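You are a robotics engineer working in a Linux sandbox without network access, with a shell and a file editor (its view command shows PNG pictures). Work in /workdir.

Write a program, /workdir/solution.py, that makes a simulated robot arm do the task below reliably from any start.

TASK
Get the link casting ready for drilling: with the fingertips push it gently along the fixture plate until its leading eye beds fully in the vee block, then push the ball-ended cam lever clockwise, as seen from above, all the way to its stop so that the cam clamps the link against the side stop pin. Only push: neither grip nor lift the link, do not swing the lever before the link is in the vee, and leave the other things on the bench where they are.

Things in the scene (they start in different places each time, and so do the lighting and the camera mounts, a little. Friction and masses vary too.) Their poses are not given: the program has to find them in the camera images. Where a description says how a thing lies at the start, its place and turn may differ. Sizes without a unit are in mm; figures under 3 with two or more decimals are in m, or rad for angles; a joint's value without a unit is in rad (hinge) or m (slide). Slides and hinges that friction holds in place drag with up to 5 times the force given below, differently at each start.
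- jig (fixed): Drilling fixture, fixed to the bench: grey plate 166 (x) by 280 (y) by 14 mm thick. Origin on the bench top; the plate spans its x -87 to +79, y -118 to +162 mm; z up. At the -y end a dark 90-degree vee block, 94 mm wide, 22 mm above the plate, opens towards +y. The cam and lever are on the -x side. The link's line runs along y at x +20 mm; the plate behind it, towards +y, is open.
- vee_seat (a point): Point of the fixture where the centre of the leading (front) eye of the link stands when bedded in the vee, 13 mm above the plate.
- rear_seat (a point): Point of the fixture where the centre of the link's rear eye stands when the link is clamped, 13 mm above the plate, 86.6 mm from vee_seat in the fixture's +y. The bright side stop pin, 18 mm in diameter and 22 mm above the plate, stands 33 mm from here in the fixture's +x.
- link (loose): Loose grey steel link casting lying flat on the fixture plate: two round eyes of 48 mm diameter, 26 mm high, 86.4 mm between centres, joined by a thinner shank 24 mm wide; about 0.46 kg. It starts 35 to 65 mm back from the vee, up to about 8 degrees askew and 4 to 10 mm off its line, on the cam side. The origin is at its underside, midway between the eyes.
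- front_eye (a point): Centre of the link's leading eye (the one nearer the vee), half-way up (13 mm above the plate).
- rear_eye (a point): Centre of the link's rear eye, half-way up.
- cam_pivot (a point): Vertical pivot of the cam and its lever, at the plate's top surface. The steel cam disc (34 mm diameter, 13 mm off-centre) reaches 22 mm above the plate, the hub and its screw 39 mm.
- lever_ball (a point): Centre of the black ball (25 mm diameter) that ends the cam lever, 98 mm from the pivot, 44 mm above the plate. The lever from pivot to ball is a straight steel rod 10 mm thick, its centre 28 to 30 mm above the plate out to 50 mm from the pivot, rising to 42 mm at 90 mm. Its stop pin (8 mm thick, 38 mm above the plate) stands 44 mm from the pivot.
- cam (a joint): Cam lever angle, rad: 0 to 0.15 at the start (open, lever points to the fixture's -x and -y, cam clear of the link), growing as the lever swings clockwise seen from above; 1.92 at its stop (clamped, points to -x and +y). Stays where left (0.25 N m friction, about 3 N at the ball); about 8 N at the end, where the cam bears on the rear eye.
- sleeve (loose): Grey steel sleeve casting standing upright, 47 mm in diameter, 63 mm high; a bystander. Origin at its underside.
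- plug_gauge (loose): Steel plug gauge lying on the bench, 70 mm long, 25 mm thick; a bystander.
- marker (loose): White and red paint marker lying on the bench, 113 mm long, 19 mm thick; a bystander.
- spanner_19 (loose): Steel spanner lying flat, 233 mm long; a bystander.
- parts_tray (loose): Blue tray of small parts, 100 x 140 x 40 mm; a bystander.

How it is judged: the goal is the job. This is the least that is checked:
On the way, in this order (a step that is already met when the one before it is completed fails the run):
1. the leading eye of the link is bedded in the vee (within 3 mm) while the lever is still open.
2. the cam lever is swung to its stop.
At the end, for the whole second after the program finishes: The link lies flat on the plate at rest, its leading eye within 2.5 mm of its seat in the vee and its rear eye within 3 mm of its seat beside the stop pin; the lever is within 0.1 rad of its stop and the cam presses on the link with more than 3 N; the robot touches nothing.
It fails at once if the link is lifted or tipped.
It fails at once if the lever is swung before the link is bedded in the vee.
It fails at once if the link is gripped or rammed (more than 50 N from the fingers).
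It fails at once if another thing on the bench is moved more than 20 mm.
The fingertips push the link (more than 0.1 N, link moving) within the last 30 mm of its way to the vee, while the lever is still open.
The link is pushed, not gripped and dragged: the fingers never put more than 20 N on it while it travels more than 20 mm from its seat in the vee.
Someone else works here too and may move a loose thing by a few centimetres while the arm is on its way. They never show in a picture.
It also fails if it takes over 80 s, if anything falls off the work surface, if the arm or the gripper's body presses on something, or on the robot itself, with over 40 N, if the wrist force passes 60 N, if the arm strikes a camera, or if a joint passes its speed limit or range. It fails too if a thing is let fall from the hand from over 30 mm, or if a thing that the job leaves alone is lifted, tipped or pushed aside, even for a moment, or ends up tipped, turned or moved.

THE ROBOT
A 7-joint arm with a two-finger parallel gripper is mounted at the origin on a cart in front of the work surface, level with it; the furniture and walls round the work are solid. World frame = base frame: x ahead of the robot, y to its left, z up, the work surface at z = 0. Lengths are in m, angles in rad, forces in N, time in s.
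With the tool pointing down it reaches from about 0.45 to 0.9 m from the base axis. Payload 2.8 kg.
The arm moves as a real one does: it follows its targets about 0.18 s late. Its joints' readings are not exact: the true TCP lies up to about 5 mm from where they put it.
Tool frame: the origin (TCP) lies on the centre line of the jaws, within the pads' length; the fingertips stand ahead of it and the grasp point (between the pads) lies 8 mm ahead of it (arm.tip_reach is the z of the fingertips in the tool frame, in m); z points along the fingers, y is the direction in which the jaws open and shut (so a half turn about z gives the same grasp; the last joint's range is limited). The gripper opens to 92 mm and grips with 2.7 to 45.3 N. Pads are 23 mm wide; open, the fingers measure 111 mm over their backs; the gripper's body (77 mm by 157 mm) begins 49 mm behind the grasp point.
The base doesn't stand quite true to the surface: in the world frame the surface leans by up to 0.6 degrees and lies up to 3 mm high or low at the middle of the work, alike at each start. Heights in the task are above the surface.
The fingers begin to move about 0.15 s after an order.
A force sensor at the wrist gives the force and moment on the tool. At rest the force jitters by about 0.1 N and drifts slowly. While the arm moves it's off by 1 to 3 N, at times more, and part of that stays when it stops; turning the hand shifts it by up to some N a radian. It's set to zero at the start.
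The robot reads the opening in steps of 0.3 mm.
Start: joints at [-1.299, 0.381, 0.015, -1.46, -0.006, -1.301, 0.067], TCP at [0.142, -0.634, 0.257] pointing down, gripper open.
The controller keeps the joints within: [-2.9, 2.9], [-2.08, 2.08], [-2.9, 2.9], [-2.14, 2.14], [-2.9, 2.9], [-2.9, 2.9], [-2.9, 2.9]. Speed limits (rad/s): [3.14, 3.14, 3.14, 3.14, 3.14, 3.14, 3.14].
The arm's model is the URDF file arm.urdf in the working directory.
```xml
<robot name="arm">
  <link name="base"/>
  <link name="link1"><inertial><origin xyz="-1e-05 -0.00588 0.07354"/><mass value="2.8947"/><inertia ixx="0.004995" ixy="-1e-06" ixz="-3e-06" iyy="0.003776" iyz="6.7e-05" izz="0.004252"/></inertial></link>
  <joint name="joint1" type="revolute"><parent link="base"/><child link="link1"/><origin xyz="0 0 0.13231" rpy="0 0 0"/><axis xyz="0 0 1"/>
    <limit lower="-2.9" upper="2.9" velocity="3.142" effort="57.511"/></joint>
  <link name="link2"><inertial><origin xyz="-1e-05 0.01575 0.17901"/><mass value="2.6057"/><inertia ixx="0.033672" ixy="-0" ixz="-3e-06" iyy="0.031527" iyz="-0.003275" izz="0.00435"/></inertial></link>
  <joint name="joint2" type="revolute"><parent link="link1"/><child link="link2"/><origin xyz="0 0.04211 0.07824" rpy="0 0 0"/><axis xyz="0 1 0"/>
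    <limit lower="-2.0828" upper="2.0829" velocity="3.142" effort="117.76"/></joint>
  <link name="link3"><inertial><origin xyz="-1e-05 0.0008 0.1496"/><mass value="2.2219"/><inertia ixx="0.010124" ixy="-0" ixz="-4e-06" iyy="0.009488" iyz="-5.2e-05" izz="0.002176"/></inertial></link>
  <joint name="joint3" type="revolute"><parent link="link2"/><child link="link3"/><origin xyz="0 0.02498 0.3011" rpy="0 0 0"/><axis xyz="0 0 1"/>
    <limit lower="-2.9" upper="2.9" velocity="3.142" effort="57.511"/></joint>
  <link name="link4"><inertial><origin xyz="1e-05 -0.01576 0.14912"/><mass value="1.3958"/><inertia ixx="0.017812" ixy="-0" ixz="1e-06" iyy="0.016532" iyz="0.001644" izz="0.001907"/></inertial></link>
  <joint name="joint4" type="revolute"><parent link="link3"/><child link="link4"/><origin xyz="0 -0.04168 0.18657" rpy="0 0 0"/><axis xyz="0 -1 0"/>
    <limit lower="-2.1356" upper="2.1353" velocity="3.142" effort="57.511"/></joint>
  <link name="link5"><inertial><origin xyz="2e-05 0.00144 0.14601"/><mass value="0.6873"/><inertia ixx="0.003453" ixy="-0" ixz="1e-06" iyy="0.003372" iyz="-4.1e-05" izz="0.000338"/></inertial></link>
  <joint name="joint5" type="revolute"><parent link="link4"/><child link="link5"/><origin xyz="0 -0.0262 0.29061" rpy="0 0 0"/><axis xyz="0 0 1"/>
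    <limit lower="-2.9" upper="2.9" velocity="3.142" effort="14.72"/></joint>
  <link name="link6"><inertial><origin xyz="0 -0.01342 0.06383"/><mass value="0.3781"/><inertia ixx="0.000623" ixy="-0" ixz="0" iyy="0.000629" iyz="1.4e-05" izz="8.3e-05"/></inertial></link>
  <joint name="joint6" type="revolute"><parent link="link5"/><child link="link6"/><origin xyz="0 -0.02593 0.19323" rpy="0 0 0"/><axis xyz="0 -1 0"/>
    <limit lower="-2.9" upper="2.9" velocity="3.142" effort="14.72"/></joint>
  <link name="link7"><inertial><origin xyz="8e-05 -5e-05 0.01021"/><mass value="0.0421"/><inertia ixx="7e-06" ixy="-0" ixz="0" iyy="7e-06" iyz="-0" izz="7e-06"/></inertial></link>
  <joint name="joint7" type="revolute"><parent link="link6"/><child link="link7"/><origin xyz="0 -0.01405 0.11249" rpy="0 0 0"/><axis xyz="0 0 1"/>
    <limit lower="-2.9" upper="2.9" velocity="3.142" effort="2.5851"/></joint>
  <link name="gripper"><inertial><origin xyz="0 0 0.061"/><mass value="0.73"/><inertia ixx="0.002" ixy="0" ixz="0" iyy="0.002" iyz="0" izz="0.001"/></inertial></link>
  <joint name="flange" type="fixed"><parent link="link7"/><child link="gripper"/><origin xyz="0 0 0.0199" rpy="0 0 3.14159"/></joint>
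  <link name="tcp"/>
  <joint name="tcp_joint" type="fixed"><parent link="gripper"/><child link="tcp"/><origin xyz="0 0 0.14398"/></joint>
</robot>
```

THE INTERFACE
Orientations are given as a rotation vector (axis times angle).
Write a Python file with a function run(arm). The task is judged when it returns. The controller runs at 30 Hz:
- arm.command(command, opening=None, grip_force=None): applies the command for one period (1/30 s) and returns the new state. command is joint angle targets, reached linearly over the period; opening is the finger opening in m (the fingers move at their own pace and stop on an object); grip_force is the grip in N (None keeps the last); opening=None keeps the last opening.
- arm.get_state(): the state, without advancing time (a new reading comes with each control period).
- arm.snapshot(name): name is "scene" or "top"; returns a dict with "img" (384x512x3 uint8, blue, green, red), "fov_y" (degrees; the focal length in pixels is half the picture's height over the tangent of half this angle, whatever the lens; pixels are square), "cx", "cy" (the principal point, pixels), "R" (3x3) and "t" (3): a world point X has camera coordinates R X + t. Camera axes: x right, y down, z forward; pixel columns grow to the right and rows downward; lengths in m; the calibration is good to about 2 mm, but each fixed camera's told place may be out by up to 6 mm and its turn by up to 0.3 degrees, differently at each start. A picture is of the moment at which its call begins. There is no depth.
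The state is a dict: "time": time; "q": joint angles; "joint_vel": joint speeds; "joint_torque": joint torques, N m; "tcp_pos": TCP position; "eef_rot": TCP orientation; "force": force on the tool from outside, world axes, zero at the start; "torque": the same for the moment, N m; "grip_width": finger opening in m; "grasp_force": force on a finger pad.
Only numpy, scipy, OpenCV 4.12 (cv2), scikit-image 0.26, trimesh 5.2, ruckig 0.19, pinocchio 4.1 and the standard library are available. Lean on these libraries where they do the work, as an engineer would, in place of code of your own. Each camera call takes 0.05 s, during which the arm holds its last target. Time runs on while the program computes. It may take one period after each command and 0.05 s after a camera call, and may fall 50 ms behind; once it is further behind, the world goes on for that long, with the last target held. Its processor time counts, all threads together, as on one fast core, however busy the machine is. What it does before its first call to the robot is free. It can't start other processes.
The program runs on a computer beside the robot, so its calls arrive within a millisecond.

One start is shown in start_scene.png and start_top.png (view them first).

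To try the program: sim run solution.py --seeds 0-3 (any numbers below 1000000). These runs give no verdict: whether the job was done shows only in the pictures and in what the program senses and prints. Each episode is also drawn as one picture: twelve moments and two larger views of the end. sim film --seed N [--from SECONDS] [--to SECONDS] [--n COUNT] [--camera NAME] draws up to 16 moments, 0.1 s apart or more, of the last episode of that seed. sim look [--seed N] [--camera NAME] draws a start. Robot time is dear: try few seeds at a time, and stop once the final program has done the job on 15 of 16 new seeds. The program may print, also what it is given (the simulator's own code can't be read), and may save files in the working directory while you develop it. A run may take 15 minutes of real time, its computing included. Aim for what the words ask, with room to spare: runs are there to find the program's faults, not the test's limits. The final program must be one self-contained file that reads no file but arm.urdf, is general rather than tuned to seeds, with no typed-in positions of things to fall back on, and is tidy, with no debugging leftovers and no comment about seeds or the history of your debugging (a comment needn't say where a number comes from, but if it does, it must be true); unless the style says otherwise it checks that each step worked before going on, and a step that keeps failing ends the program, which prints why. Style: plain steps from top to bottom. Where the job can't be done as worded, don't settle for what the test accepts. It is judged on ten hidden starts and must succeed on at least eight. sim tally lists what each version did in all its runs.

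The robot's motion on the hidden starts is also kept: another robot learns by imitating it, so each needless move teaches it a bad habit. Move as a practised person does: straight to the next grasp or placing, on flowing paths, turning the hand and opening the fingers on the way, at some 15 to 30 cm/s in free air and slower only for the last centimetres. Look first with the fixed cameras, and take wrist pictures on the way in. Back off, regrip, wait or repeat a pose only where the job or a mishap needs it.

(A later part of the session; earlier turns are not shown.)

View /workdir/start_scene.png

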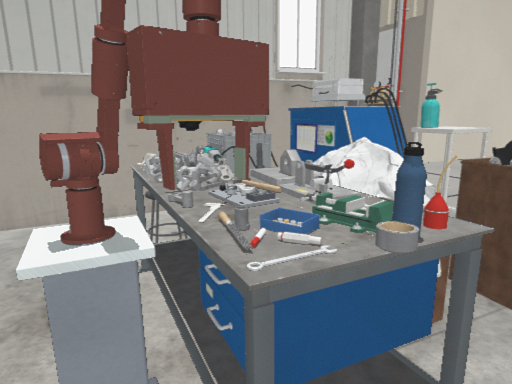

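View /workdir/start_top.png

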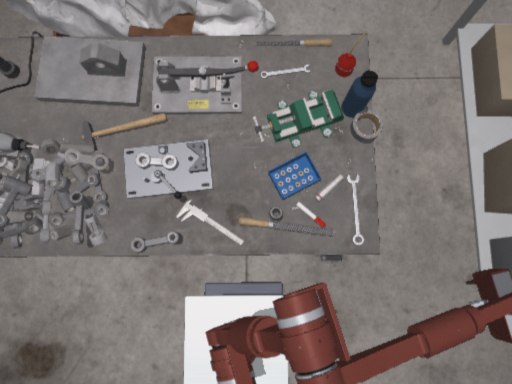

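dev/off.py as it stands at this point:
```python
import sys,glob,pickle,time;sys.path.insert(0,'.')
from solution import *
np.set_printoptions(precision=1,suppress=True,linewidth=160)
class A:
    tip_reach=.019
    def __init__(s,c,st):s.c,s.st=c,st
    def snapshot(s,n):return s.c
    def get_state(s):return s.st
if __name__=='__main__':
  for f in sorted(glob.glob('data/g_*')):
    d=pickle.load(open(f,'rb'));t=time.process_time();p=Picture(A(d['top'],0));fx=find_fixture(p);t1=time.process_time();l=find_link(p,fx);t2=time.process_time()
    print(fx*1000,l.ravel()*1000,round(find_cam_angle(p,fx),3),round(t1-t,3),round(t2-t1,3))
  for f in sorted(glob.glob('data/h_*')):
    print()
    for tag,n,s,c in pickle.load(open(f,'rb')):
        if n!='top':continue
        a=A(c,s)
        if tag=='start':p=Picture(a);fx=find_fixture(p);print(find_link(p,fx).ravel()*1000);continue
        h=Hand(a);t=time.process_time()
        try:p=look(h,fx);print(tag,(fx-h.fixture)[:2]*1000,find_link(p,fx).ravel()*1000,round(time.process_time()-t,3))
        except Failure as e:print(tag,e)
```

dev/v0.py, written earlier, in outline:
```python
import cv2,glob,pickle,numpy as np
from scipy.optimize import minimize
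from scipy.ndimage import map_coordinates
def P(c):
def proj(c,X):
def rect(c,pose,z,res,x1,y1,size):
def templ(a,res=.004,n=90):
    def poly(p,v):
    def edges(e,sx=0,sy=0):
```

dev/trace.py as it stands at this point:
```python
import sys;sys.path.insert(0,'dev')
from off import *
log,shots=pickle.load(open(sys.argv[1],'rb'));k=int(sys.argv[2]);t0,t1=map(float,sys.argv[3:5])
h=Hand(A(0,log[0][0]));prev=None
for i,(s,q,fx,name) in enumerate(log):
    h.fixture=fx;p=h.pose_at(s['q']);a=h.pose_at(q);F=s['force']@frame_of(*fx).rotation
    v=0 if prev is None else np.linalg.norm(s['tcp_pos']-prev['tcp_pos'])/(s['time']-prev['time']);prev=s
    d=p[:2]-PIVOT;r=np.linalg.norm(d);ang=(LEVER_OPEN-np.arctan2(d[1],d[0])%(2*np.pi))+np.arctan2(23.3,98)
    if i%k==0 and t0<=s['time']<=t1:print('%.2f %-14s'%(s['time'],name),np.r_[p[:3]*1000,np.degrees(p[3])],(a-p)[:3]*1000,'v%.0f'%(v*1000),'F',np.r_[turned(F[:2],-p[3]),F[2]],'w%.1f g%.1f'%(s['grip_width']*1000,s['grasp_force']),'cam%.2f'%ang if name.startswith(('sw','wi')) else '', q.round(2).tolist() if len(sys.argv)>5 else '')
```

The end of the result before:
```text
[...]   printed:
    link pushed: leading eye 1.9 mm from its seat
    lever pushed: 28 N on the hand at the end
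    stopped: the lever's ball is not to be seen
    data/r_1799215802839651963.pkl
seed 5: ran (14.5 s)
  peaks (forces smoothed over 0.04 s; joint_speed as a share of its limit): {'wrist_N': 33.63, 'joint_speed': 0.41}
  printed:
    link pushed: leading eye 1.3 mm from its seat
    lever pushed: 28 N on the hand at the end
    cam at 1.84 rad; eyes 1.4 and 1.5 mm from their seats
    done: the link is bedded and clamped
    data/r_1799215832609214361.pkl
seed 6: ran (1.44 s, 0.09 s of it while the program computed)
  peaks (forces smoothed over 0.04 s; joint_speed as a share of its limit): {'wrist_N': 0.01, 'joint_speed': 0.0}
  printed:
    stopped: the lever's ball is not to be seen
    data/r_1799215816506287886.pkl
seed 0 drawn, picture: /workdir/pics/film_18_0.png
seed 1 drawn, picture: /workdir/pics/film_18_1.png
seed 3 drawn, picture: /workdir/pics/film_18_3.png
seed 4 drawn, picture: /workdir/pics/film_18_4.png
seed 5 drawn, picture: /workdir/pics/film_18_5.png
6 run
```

```bash
cd /workdir; cat > dev/views.py <<'E'
import sys;sys.path.insert(0,'dev')
from off import *
from v0 import rect
rows=[]
for f in sys.argv[1:]:
    log,shots=pickle.load(open(f,'rb'));p=Picture(A(shots[0][1],0));fx=find_fixture(p);row=[]
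    for s,c in shots[:4]:
        im=rect(c,fx[[0,1,3]],.04,.0007,.09,.2,(460,330))
        for q in(VEE_SEAT,REAR_SEAT):cv2.circle(im,(int((.2-q[1])/.0007),int((.09-q[0])/.0007)),34,(0,255,0),1)
        row.append(im)
    rows.append(np.hstack(row+[0*im]*(4-len(row))))
cv2.imwrite('/tmp/a.png',np.vstack(rows))
E
python3 dev/views.py data/r_1799215817283270348.pkl data/r_1799215802972486853.pkl data/r_1799215815406357492.pkl data/r_1799215802839651963.pkl data/r_1799215832609214361.pkl data/r_1799215816506287886.pkl;  python3 dev/trace.py data/r_1799215817283270348.pkl 2 7 14
```

View /tmp/a.png

```text
7.03 push_link      [15.2 66.8 10.   2.3] [-0.  -2.5 -0. ] v16 F [-2.8 -5.1 -1.1] w26.1 g0.4  
7.09 push_link      [15.2 65.8 10.   2.3] [-0.  -2.5 -0. ] v15 F [-3.  -4.6 -0.8] w26.1 g0.4  
7.16 push_link      [15.2 64.8 10.   2.4] [-0.  -2.5 -0. ] v15 F [-2.5 -4.4 -0.3] w26.1 g0.4  
7.22 push_link      [15.2 63.8 10.   2.4] [ 0.  -2.5  0. ] v15 F [-2.6 -4.7 -1.1] w26.1 g0.4  
7.29 push_link      [15.2 62.8 10.   2.4] [ 0.  -2.5  0. ] v15 F [-2.9 -4.8 -1.3] w26.1 g0.4  
7.36 push_link      [15.2 61.9 10.   2.4] [ 0.  -2.6  0. ] v11 F [-2.7 -4.2 -1.2] w26.1 g0.8  
7.42 push_link      [15.1 61.1 10.   2.2] [ 0.1 -2.9  0. ] v13 F [-3.1 -3.8 -1.2] w26.1 g0.8  
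7.49 push_link      [15.1 60.3  9.9  2.2] [ 0.1 -3.   0.1] v12 F [-3.  -3.  -0.9] w26.1 g1.4  
7.56 push_link      [15.1 60.2 10.   2.3] [ 0.1 -3.9  0. ] v2 F [-2.7 -1.1 -1.4] w26.1 g2.0  
7.62 push_link      [15.1 60.1 10.   2.3] [ 0.1 -4.8  0. ] v1 F [-2.9  0.2 -1.7] w26.1 g2.5  
7.69 push_link      [15.1 60.1 10.   2.4] [ 0.2 -5.8  0. ] v1 F [-2.7  1.  -1.3] w26.1 g2.8  
7.76 push_link      [15.  60.  10.   2.4] [ 0.2 -6.7  0. ] v1 F [-2.8  1.8 -1.3] w26.1 g3.1  
7.83 bed_link       [15.  60.  10.   2.5] [ 0.2 -7.1  0. ] v1 F [-2.7  2.5 -1.4] w26.1 g3.4  
7.89 bed_link       [14.9 59.9 10.   2.5] [ 0.3 -6.5  0. ] v1 F [-2.6  3.1 -1.2] w26.1 g3.7  
7.96 bed_link       [14.9 59.9 10.   2.5] [ 0.2 -4.3  0. ] v1 F [-2.8  3.  -1.3] w26.1 g3.6  
8.03 bed_link       [14.9 59.9 10.   2.5] [ 0.1 -1.1  0. ] v1 F [-2.8  2.7 -1.3] w26.1 g3.6  
8.09 bed_link       [14.9 60.1 10.   2.5] [ 0.   1.7 -0. ] v4 F [-2.6  0.6 -1.3] w26.1 g2.6  
8.16 bed_link       [14.8 60.3 10.   2.5] [-0.   3.7 -0.1] v5 F [-2.9 -3.1 -1.4] w26.1 g1.2  
8.28 push_lever     [14.6 60.5 10.3  2.4] [0.2 3.7 1.9] v3 F [-2.4 -5.  -0.8] w26.1 g0.4  
8.34 push_lever     [14.2 60.5 10.3  2.4] [0.4 3.6 5.3] v7 F [-2.5 -5.6  0.1] w26.1 g0.3  
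8.41 push_lever     [13.6 60.7 11.   2.5] [ 0.4  3.  10.4] v19 F [-2.7 -5.6 -0.6] w26.1 g0.2  
8.47 push_lever     [13.3 61.  13.8  2.6] [-0.9  0.8 15.7] v50 F [-3.3 -5.8 -0.1] w26.1 g0.0  
8.54 push_lever     [13.  60.9 18.8  2.9] [-3.7 -3.5 20. ] v84 F [-2.4 -5.7 -0.9] w26.1 g0.0  
8.61 push_lever     [12.  60.4 26.   3.8] [-7.3 -9.8 21.4] v119 F [-3.4 -6.5 -1.9] w26.1 g0.0  
8.68 push_lever     [11.4 57.9 35.3  5.2] [-12.1 -15.5  19.1] v151 F [-2.2 -6.4 -0.8] w26.1 g0.0  
8.74 push_lever     [ 8.5 53.  44.1  7.3] [-15.1 -19.7  15.8] v159 F [-1.4 -5.8  0.7] w26.1 g0.0  
8.81 push_lever     [ 4.  46.1 51.6  9.9] [-16.8 -22.5  12.3] v169 F [-2.3 -5.3 -0.9] w26.1 g0.0  
8.88 push_lever     [-1.2 38.  57.8 12.9] [-17.9 -24.3   9. ] v174 F [-3.6 -5.1 -1.3] w20.5 g0.0  
8.94 push_lever     [-7.  28.9 62.7 16.1] [-18.5 -25.4   5.8] v177 F [-5.2 -5.2 -0.3] w11.2 g0.0  
9.01 push_lever     [-13.   19.3  66.4  19.5] [-19.  -26.    2.7] v180 F [-3.1 -5.4  1.6] w8.7 g0.0  
9.07 push_lever     [-19.6   9.3  68.8  23. ] [-18.9 -26.2  -0.3] v185 F [-4.4 -5.5  1. ] w8.1 g0.0  
9.14 push_lever     [-26.7  -0.9  70.1  26.6] [-18.3 -26.   -3.7] v187 F [-3.2 -5.7  1.3] w8.1 g0.0  
9.21 push_lever     [-34.  -11.1  70.1  30.2] [-17.5 -25.2  -7.6] v187 F [-6.1 -5.  -1.5] w8.1 g0.0  
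9.28 push_lever     [-40.3 -21.1  68.7  33.8] [-17.4 -23.2 -12.7] v178 F [-4.  -5.   0.9] w7.9 g0.0  
9.34 push_lever     [-46.6 -30.6  65.5  37.3] [-16.7 -17.8 -18.6] v177 F [-3.4 -4.8  0.3] w7.9 g0.0  
9.41 push_lever     [-52.7 -39.1  60.2  40.2] [-15.5  -7.9 -21.4] v178 F [-4.8 -4.   2.5] w7.9 g0.0  
9.47 push_lever     [-58.7 -46.6  53.1  42.2] [-13.8   3.3 -18.6] v176 F [-5.3 -5.3  0.4] w7.9 g0.0  
9.54 push_lever     [-64.6 -49.9  46.7  43.3] [-11.2   9.8 -13.4] v127 F [-5.  -5.3 -1.5] w7.9 g0.0  
9.61 push_lever     [-68.9 -47.3  41.1  44.2] [-9.4  9.7 -8.1] v114 F [-4.4 -6.3  1.4] w7.9 g0.0  
9.68 push_lever     [-72.9 -42.9  37.3  44.8] [-8.4  7.3 -4.3] v99 F [-4.8 -5.1  0.7] w7.9 g0.0  
9.74 push_lever     [-76.2 -39.5  35.3  44.6] [-9.1  6.5 -2.3] v65 F [-4.2 -4.2 -0.2] w7.9 g0.0  
9.81 push_lever     [-79.6 -37.3  34.4  43.4] [-10.6   8.1  -1.4] v64 F [-4.5 -4.2 -0.2] w7.9 g0.0  
9.88 push_lever     [-82.4 -35.3  34.   41.4] [-12.7  10.5  -1. ] v39 F [-5.  -5.2  0.4] w7.9 g0.7  
9.94 push_lever     [-83.5 -36.2  34.7  38.1] [-16.3  16.1  -1.7] v46 F [-1.5 -8.2 -1.3] w7.9 g1.5  
10.01 push_lever     [-87.2 -34.6  35.   34.8] [-17.   19.5  -2. ] v82 F [ -1.7 -12.5  -5.2] w7.9 g4.4  
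10.07 push_lever     [-91.9 -30.8  35.   31.2] [-16.3  21.1  -2. ] v90 F [ -1.4 -13.6  -3.5] w7.9 g4.5  
10.14 push_lever     [-96.5 -26.7  35.1  27.5] [-15.4  22.5  -2.1] v93 F [ -1.5 -14.3  -3.8] w7.9 g4.6  
10.21 push_lever     [-100.9  -22.2   35.1   23.7] [-14.3  23.8  -2.1] v96 F [ -3.3 -13.5  -1.6] w7.9 g4.7  
10.28 push_lever     [-105.1  -17.4   35.2   19.9] [-13.   25.   -2.2] v96 F [ -4.8 -15.1  -0. ] w7.9 g4.9  
10.34 push_lever     [-109.   -12.2   35.2   16.1] [-11.6  26.1  -2.2] v97 F [ -4.3 -16.1   0.3] w7.9 g5.0  
10.41 push_lever     [-112.6   -6.8   35.2   12.3] [-10.1  27.   -2.2] v98 F [ -4.7 -14.7   3. ] w7.9 g5.1  
10.47 push_lever     [-116.    -1.    35.2    8.4] [-8.4 27.6 -2.2] v102 F [ -2.1 -16.    3.1] w7.9 g4.9  
10.54 push_lever     [-119.     5.1   35.3    4.7] [-6.6 28.  -2.3] v101 F [ -1.7 -17.2   4.1] w7.9 g5.0  
10.61 push_lever     [-121.4   11.3   35.2    0.9] [-5.  28.5 -2.2] v98 F [ -4.5 -17.8   6. ] w8.1 g5.4  
10.68 push_lever     [-123.5   17.4   35.2   -2.9] [-3.3 29.  -2.2] v99 F [ -5.  -17.8   9.9] w8.1 g5.7  
10.74 push_lever     [-125.1   23.9   35.2   -6.7] [-1.5 29.3 -2.2] v100 F [ -5.8 -18.6  10.7] w8.1 g5.9  
10.81 push_lever     [-126.4   30.4   35.2  -10.5] [ 0.3 29.3 -2.2] v100 F [ -7.7 -19.   11.7] w8.1 g6.1  
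10.88 push_lever     [-127.3   37.    35.2  -14.3] [ 2.1 29.4 -2.2] v100 F [ -5.6 -18.1  11.5] w8.1 g5.7  
10.94 push_lever     [-127.7   43.6   35.3  -18.1] [ 3.9 29.3 -2.3] v99 F [ -4.1 -18.   10.6] w8.1 g5.7  
11.01 push_lever     [-127.6   50.2   35.3  -21.8] [ 5.7 29.1 -2.3] v99 F [ -5.4 -17.9  12.5] w8.1 g5.9  
11.07 push_lever     [-127.1   56.9   35.3  -25.6] [ 7.5 28.7 -2.3] v101 F [ -6.3 -17.6  12.7] w8.1 g6.2  
11.14 push_lever     [-126.1   63.7   35.3  -29.4] [ 9.1 28.  -2.3] v103 F [ -8.6 -18.2  15.5] w8.1 g6.4  
11.21 push_lever     [-124.6   70.4   35.1  -33.2] [10.7 27.2 -2.1] v103 F [ -8.3 -16.6  12.8] w8.1 g6.4  
11.28 push_lever     [-122.7   76.9   34.8  -37. ] [12.2 26.4 -1.8] v102 F [ -7.8 -18.1  14.3] w8.1 g6.4  
11.34 push_lever     [-120.1   83.9   34.6  -40.8] [13.5 24.9 -1.6] v116 F [ -6.1 -17.7  12.8] w8.1 g6.2  
11.41 push_lever     [-117.    90.7   34.6  -44.6] [14.5 23.3 -1.6] v110 F [ -4.3 -18.5  11.4] w8.1 g6.2  
11.47 push_lever     [-113.5   97.1   34.6  -48.4] [15.3 21.6 -1.6] v108 F [ -4.9 -17.5  10.4] w8.1 g6.2  
11.54 push_lever     [-109.6  103.2   34.6  -52. ] [14.8 18.8 -1.6] v110 F [ -3.  -17.9  10.3] w8.1 g5.9  
11.61 push_lever     [-105.5  108.7   34.6  -55.4] [12.7 15.2 -1.6] v97 F [ -2.7 -17.4  11.1] w8.1 g5.6  
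11.68 push_lever     [-102.   112.8   34.6  -58.2] [10.4 12.1 -1.6] v75 F [ -1.3 -16.8  11.4] w8.1 g5.4  
11.74 push_lever     [-99.4 115.6  34.6 -60.3] [ 8.8 10.1 -1.6] v52 F [  0.2 -16.7  10.6] w8.1 g5.3  
11.81 push_lever     [-97.6 117.5  34.6 -61.8] [ 8.   9.1 -1.6] v37 F [ -1.2 -16.4  10.6] w8.1 g5.3  
11.88 push_lever     [-96.2 118.9  34.6 -62.9] [ 7.6  8.5 -1.6] v28 F [ -0.8 -16.7   9.8] w8.1 g5.2  
11.94 push_lever     [-95.  120.1  34.6 -63.8] [ 7.5  8.2 -1.6] v24 F [ -0.1 -15.3   9.9] w8.1 g5.2  
12.01 push_lever     [-94.  121.   34.6 -64.7] [ 7.6  8.1 -1.6] v19 F [ -0.3 -16.8   9.9] w8.1 g5.5  
12.07 push_lever     [-93.3 121.8  34.5 -65.5] [ 7.9  8.1 -1.5] v16 F [ -0.6 -16.9  11. ] w8.1 g5.9  
12.14 push_lever     [-92.6 122.5  34.5 -66.3] [ 8.3  8.2 -1.5] v14 F [ -0.1 -18.1  11.9] w8.1 g6.4  
12.21 push_lever     [-91.9 123.1  34.5 -67. ] [ 8.7  8.3 -1.5] v14 F [ -0.  -19.7  13.5] w8.1 g7.0  
12.28 push_lever     [-91.3 123.7  34.4 -67.8] [ 9.2  8.4 -1.4] v13 F [ -0.9 -20.4  14. ] w8.1 g7.6  
12.34 push_lever     [-90.7 124.3  34.4 -68.5] [ 9.7  8.6 -1.4] v13 F [ -0.5 -21.4  15.4] w8.1 g8.1  
12.41 push_lever     [-90.1 124.9  34.4 -69.3] [10.2  8.7 -1.4] v13 F [ -0.6 -23.1  16.1] w8.1 g8.7  
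12.47 push_lever     [-89.5 125.5  34.4 -70.1] [10.8  8.8 -1.4] v12 F [ -0.3 -24.2  17.7] w7.9 g9.3  
12.54 push_lever     [-89.  126.   34.3 -70.8] [11.4  9.  -1.3] v10 F [  0.6 -25.8  19.2] w7.9 g10.4  
12.61 push_lever     [-89.1 126.2  34.3 -71.6] [12.6  9.5 -1.3] v2 F [  0.3 -29.   22.3] w7.9 g11.9  
12.68 withdraw       [-89.1 126.3  34.2 -72.3] [13.2  9.7 -1.2] v2 F [  1.2 -32.5  24.8] w7.9 g13.5 cam1.91 
12.74 withdraw       [-89.2 126.5  34.2 -73. ] [12.7  9.3 -1.2] v2 F [  1.6 -34.8  27.7] w7.9 g14.7 cam1.91 
12.81 withdraw       [-89.2 126.6  34.2 -73.4] [10.7  8.1 -0.9] v1 F [  1.5 -35.1  28. ] w7.9 g15.1 cam1.91 
12.88 withdraw       [-89.3 126.6  34.2 -73.6] [6.4 6.1 0.4] v1 F [  1.6 -35.4  28. ] w7.9 g15.1 cam1.91 
12.94 withdraw       [-89.4 126.5  34.5 -73.7] [0.7 3.4 4.1] v7 F [  1.9 -28.4  18.5] w7.9 g11.6 cam1.91 
13.01 withdraw       [-89.5 126.4  34.9 -73.6] [-5.2  1.5 11.5] v10 F [  2.3 -17.    3.6] w7.9 g5.8 cam1.91 
13.07 withdraw       [-89.9 127.   37.1 -73.3] [-9.7  0.6 20.5] v55 F [ 3.  -4.9 -2. ] w7.9 g0.3 cam1.91 
13.14 withdraw       [-90.2 128.9  44.9 -73. ] [-12.8   0.6  25.3] v129 F [ 2.3 -2.9 -0.5] w7.9 g0.0 cam1.92 
13.21 withdraw       [-95.  129.3  54.4 -72.7] [-10.2   4.2  28.2] v167 F [ 1.8 -5.  -0. ] w7.9 g0.0 cam1.88 
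13.28 withdraw       [-100.   130.    65.2  -72.5] [-6.5  9.2 29.3] v178 F [ 0.2 -5.3 -1.5] w7.9 g0.0 cam1.85 
13.34 withdraw       [-104.1  131.9   75.7  -72.5] [-3.3 14.6 29.8] v173 F [ 2.  -5.  -0.3] w7.9 g0.0 cam1.84 
13.41 withdraw       [-106.2  135.5   87.   -72.6] [-1.6 19.6 28.6] v183 F [ 1.3 -4.4 -0.3] w7.9 g0.0 cam1.85 
13.47 withdraw       [-107.1  140.8   98.1  -72.8] [-0.9 23.9 26.1] v186 F [ 0.5 -5.8  0.9] w7.9 g0.0 cam1.87 
13.54 withdraw       [-107.9  148.7  108.3  -72.9] [-0.2 25.2 22.3] v198 F [-0.2 -4.7 -0.4] w7.9 g0.0 cam1.90 
13.61 withdraw       [-108.5  157.9  117.4  -73. ] [ 0.3 23.8 17.7] v192 F [ 0.8 -5.4 -0.7] w7.9 g0.0 cam1.94 
13.68 withdraw       [-108.8  167.9  124.9  -73.1] [ 0.7 19.3 13. ] v186 F [ 1.3 -4.5  0.8] w7.9 g0.0 cam1.98 
13.74 withdraw       [-108.3  176.9  130.5  -73.3] [ 0.2 13.7  8.8] v144 F [ 0.1 -5.9  0.6] w7.9 g0.0 cam2.02 
13.81 withdraw       [-107.6  183.5  134.7  -73.5] [-0.5  8.3  5.2] v106 F [ 0.9 -6.   0.6] w7.9 g0.0 cam2.05 
13.88 withdraw       [-107.9  187.7  137.5  -73.6] [-0.3  4.3  2.5] v66 F [ 0.2 -5.5 -0.1] w7.9 g0.0 cam2.06 
13.99 push_lever     [-108.   191.   139.9  -73.7] [0.1 0.9 0.1] v21 F [ 0.6 -5.5  0.7] w7.9 g0.0
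```

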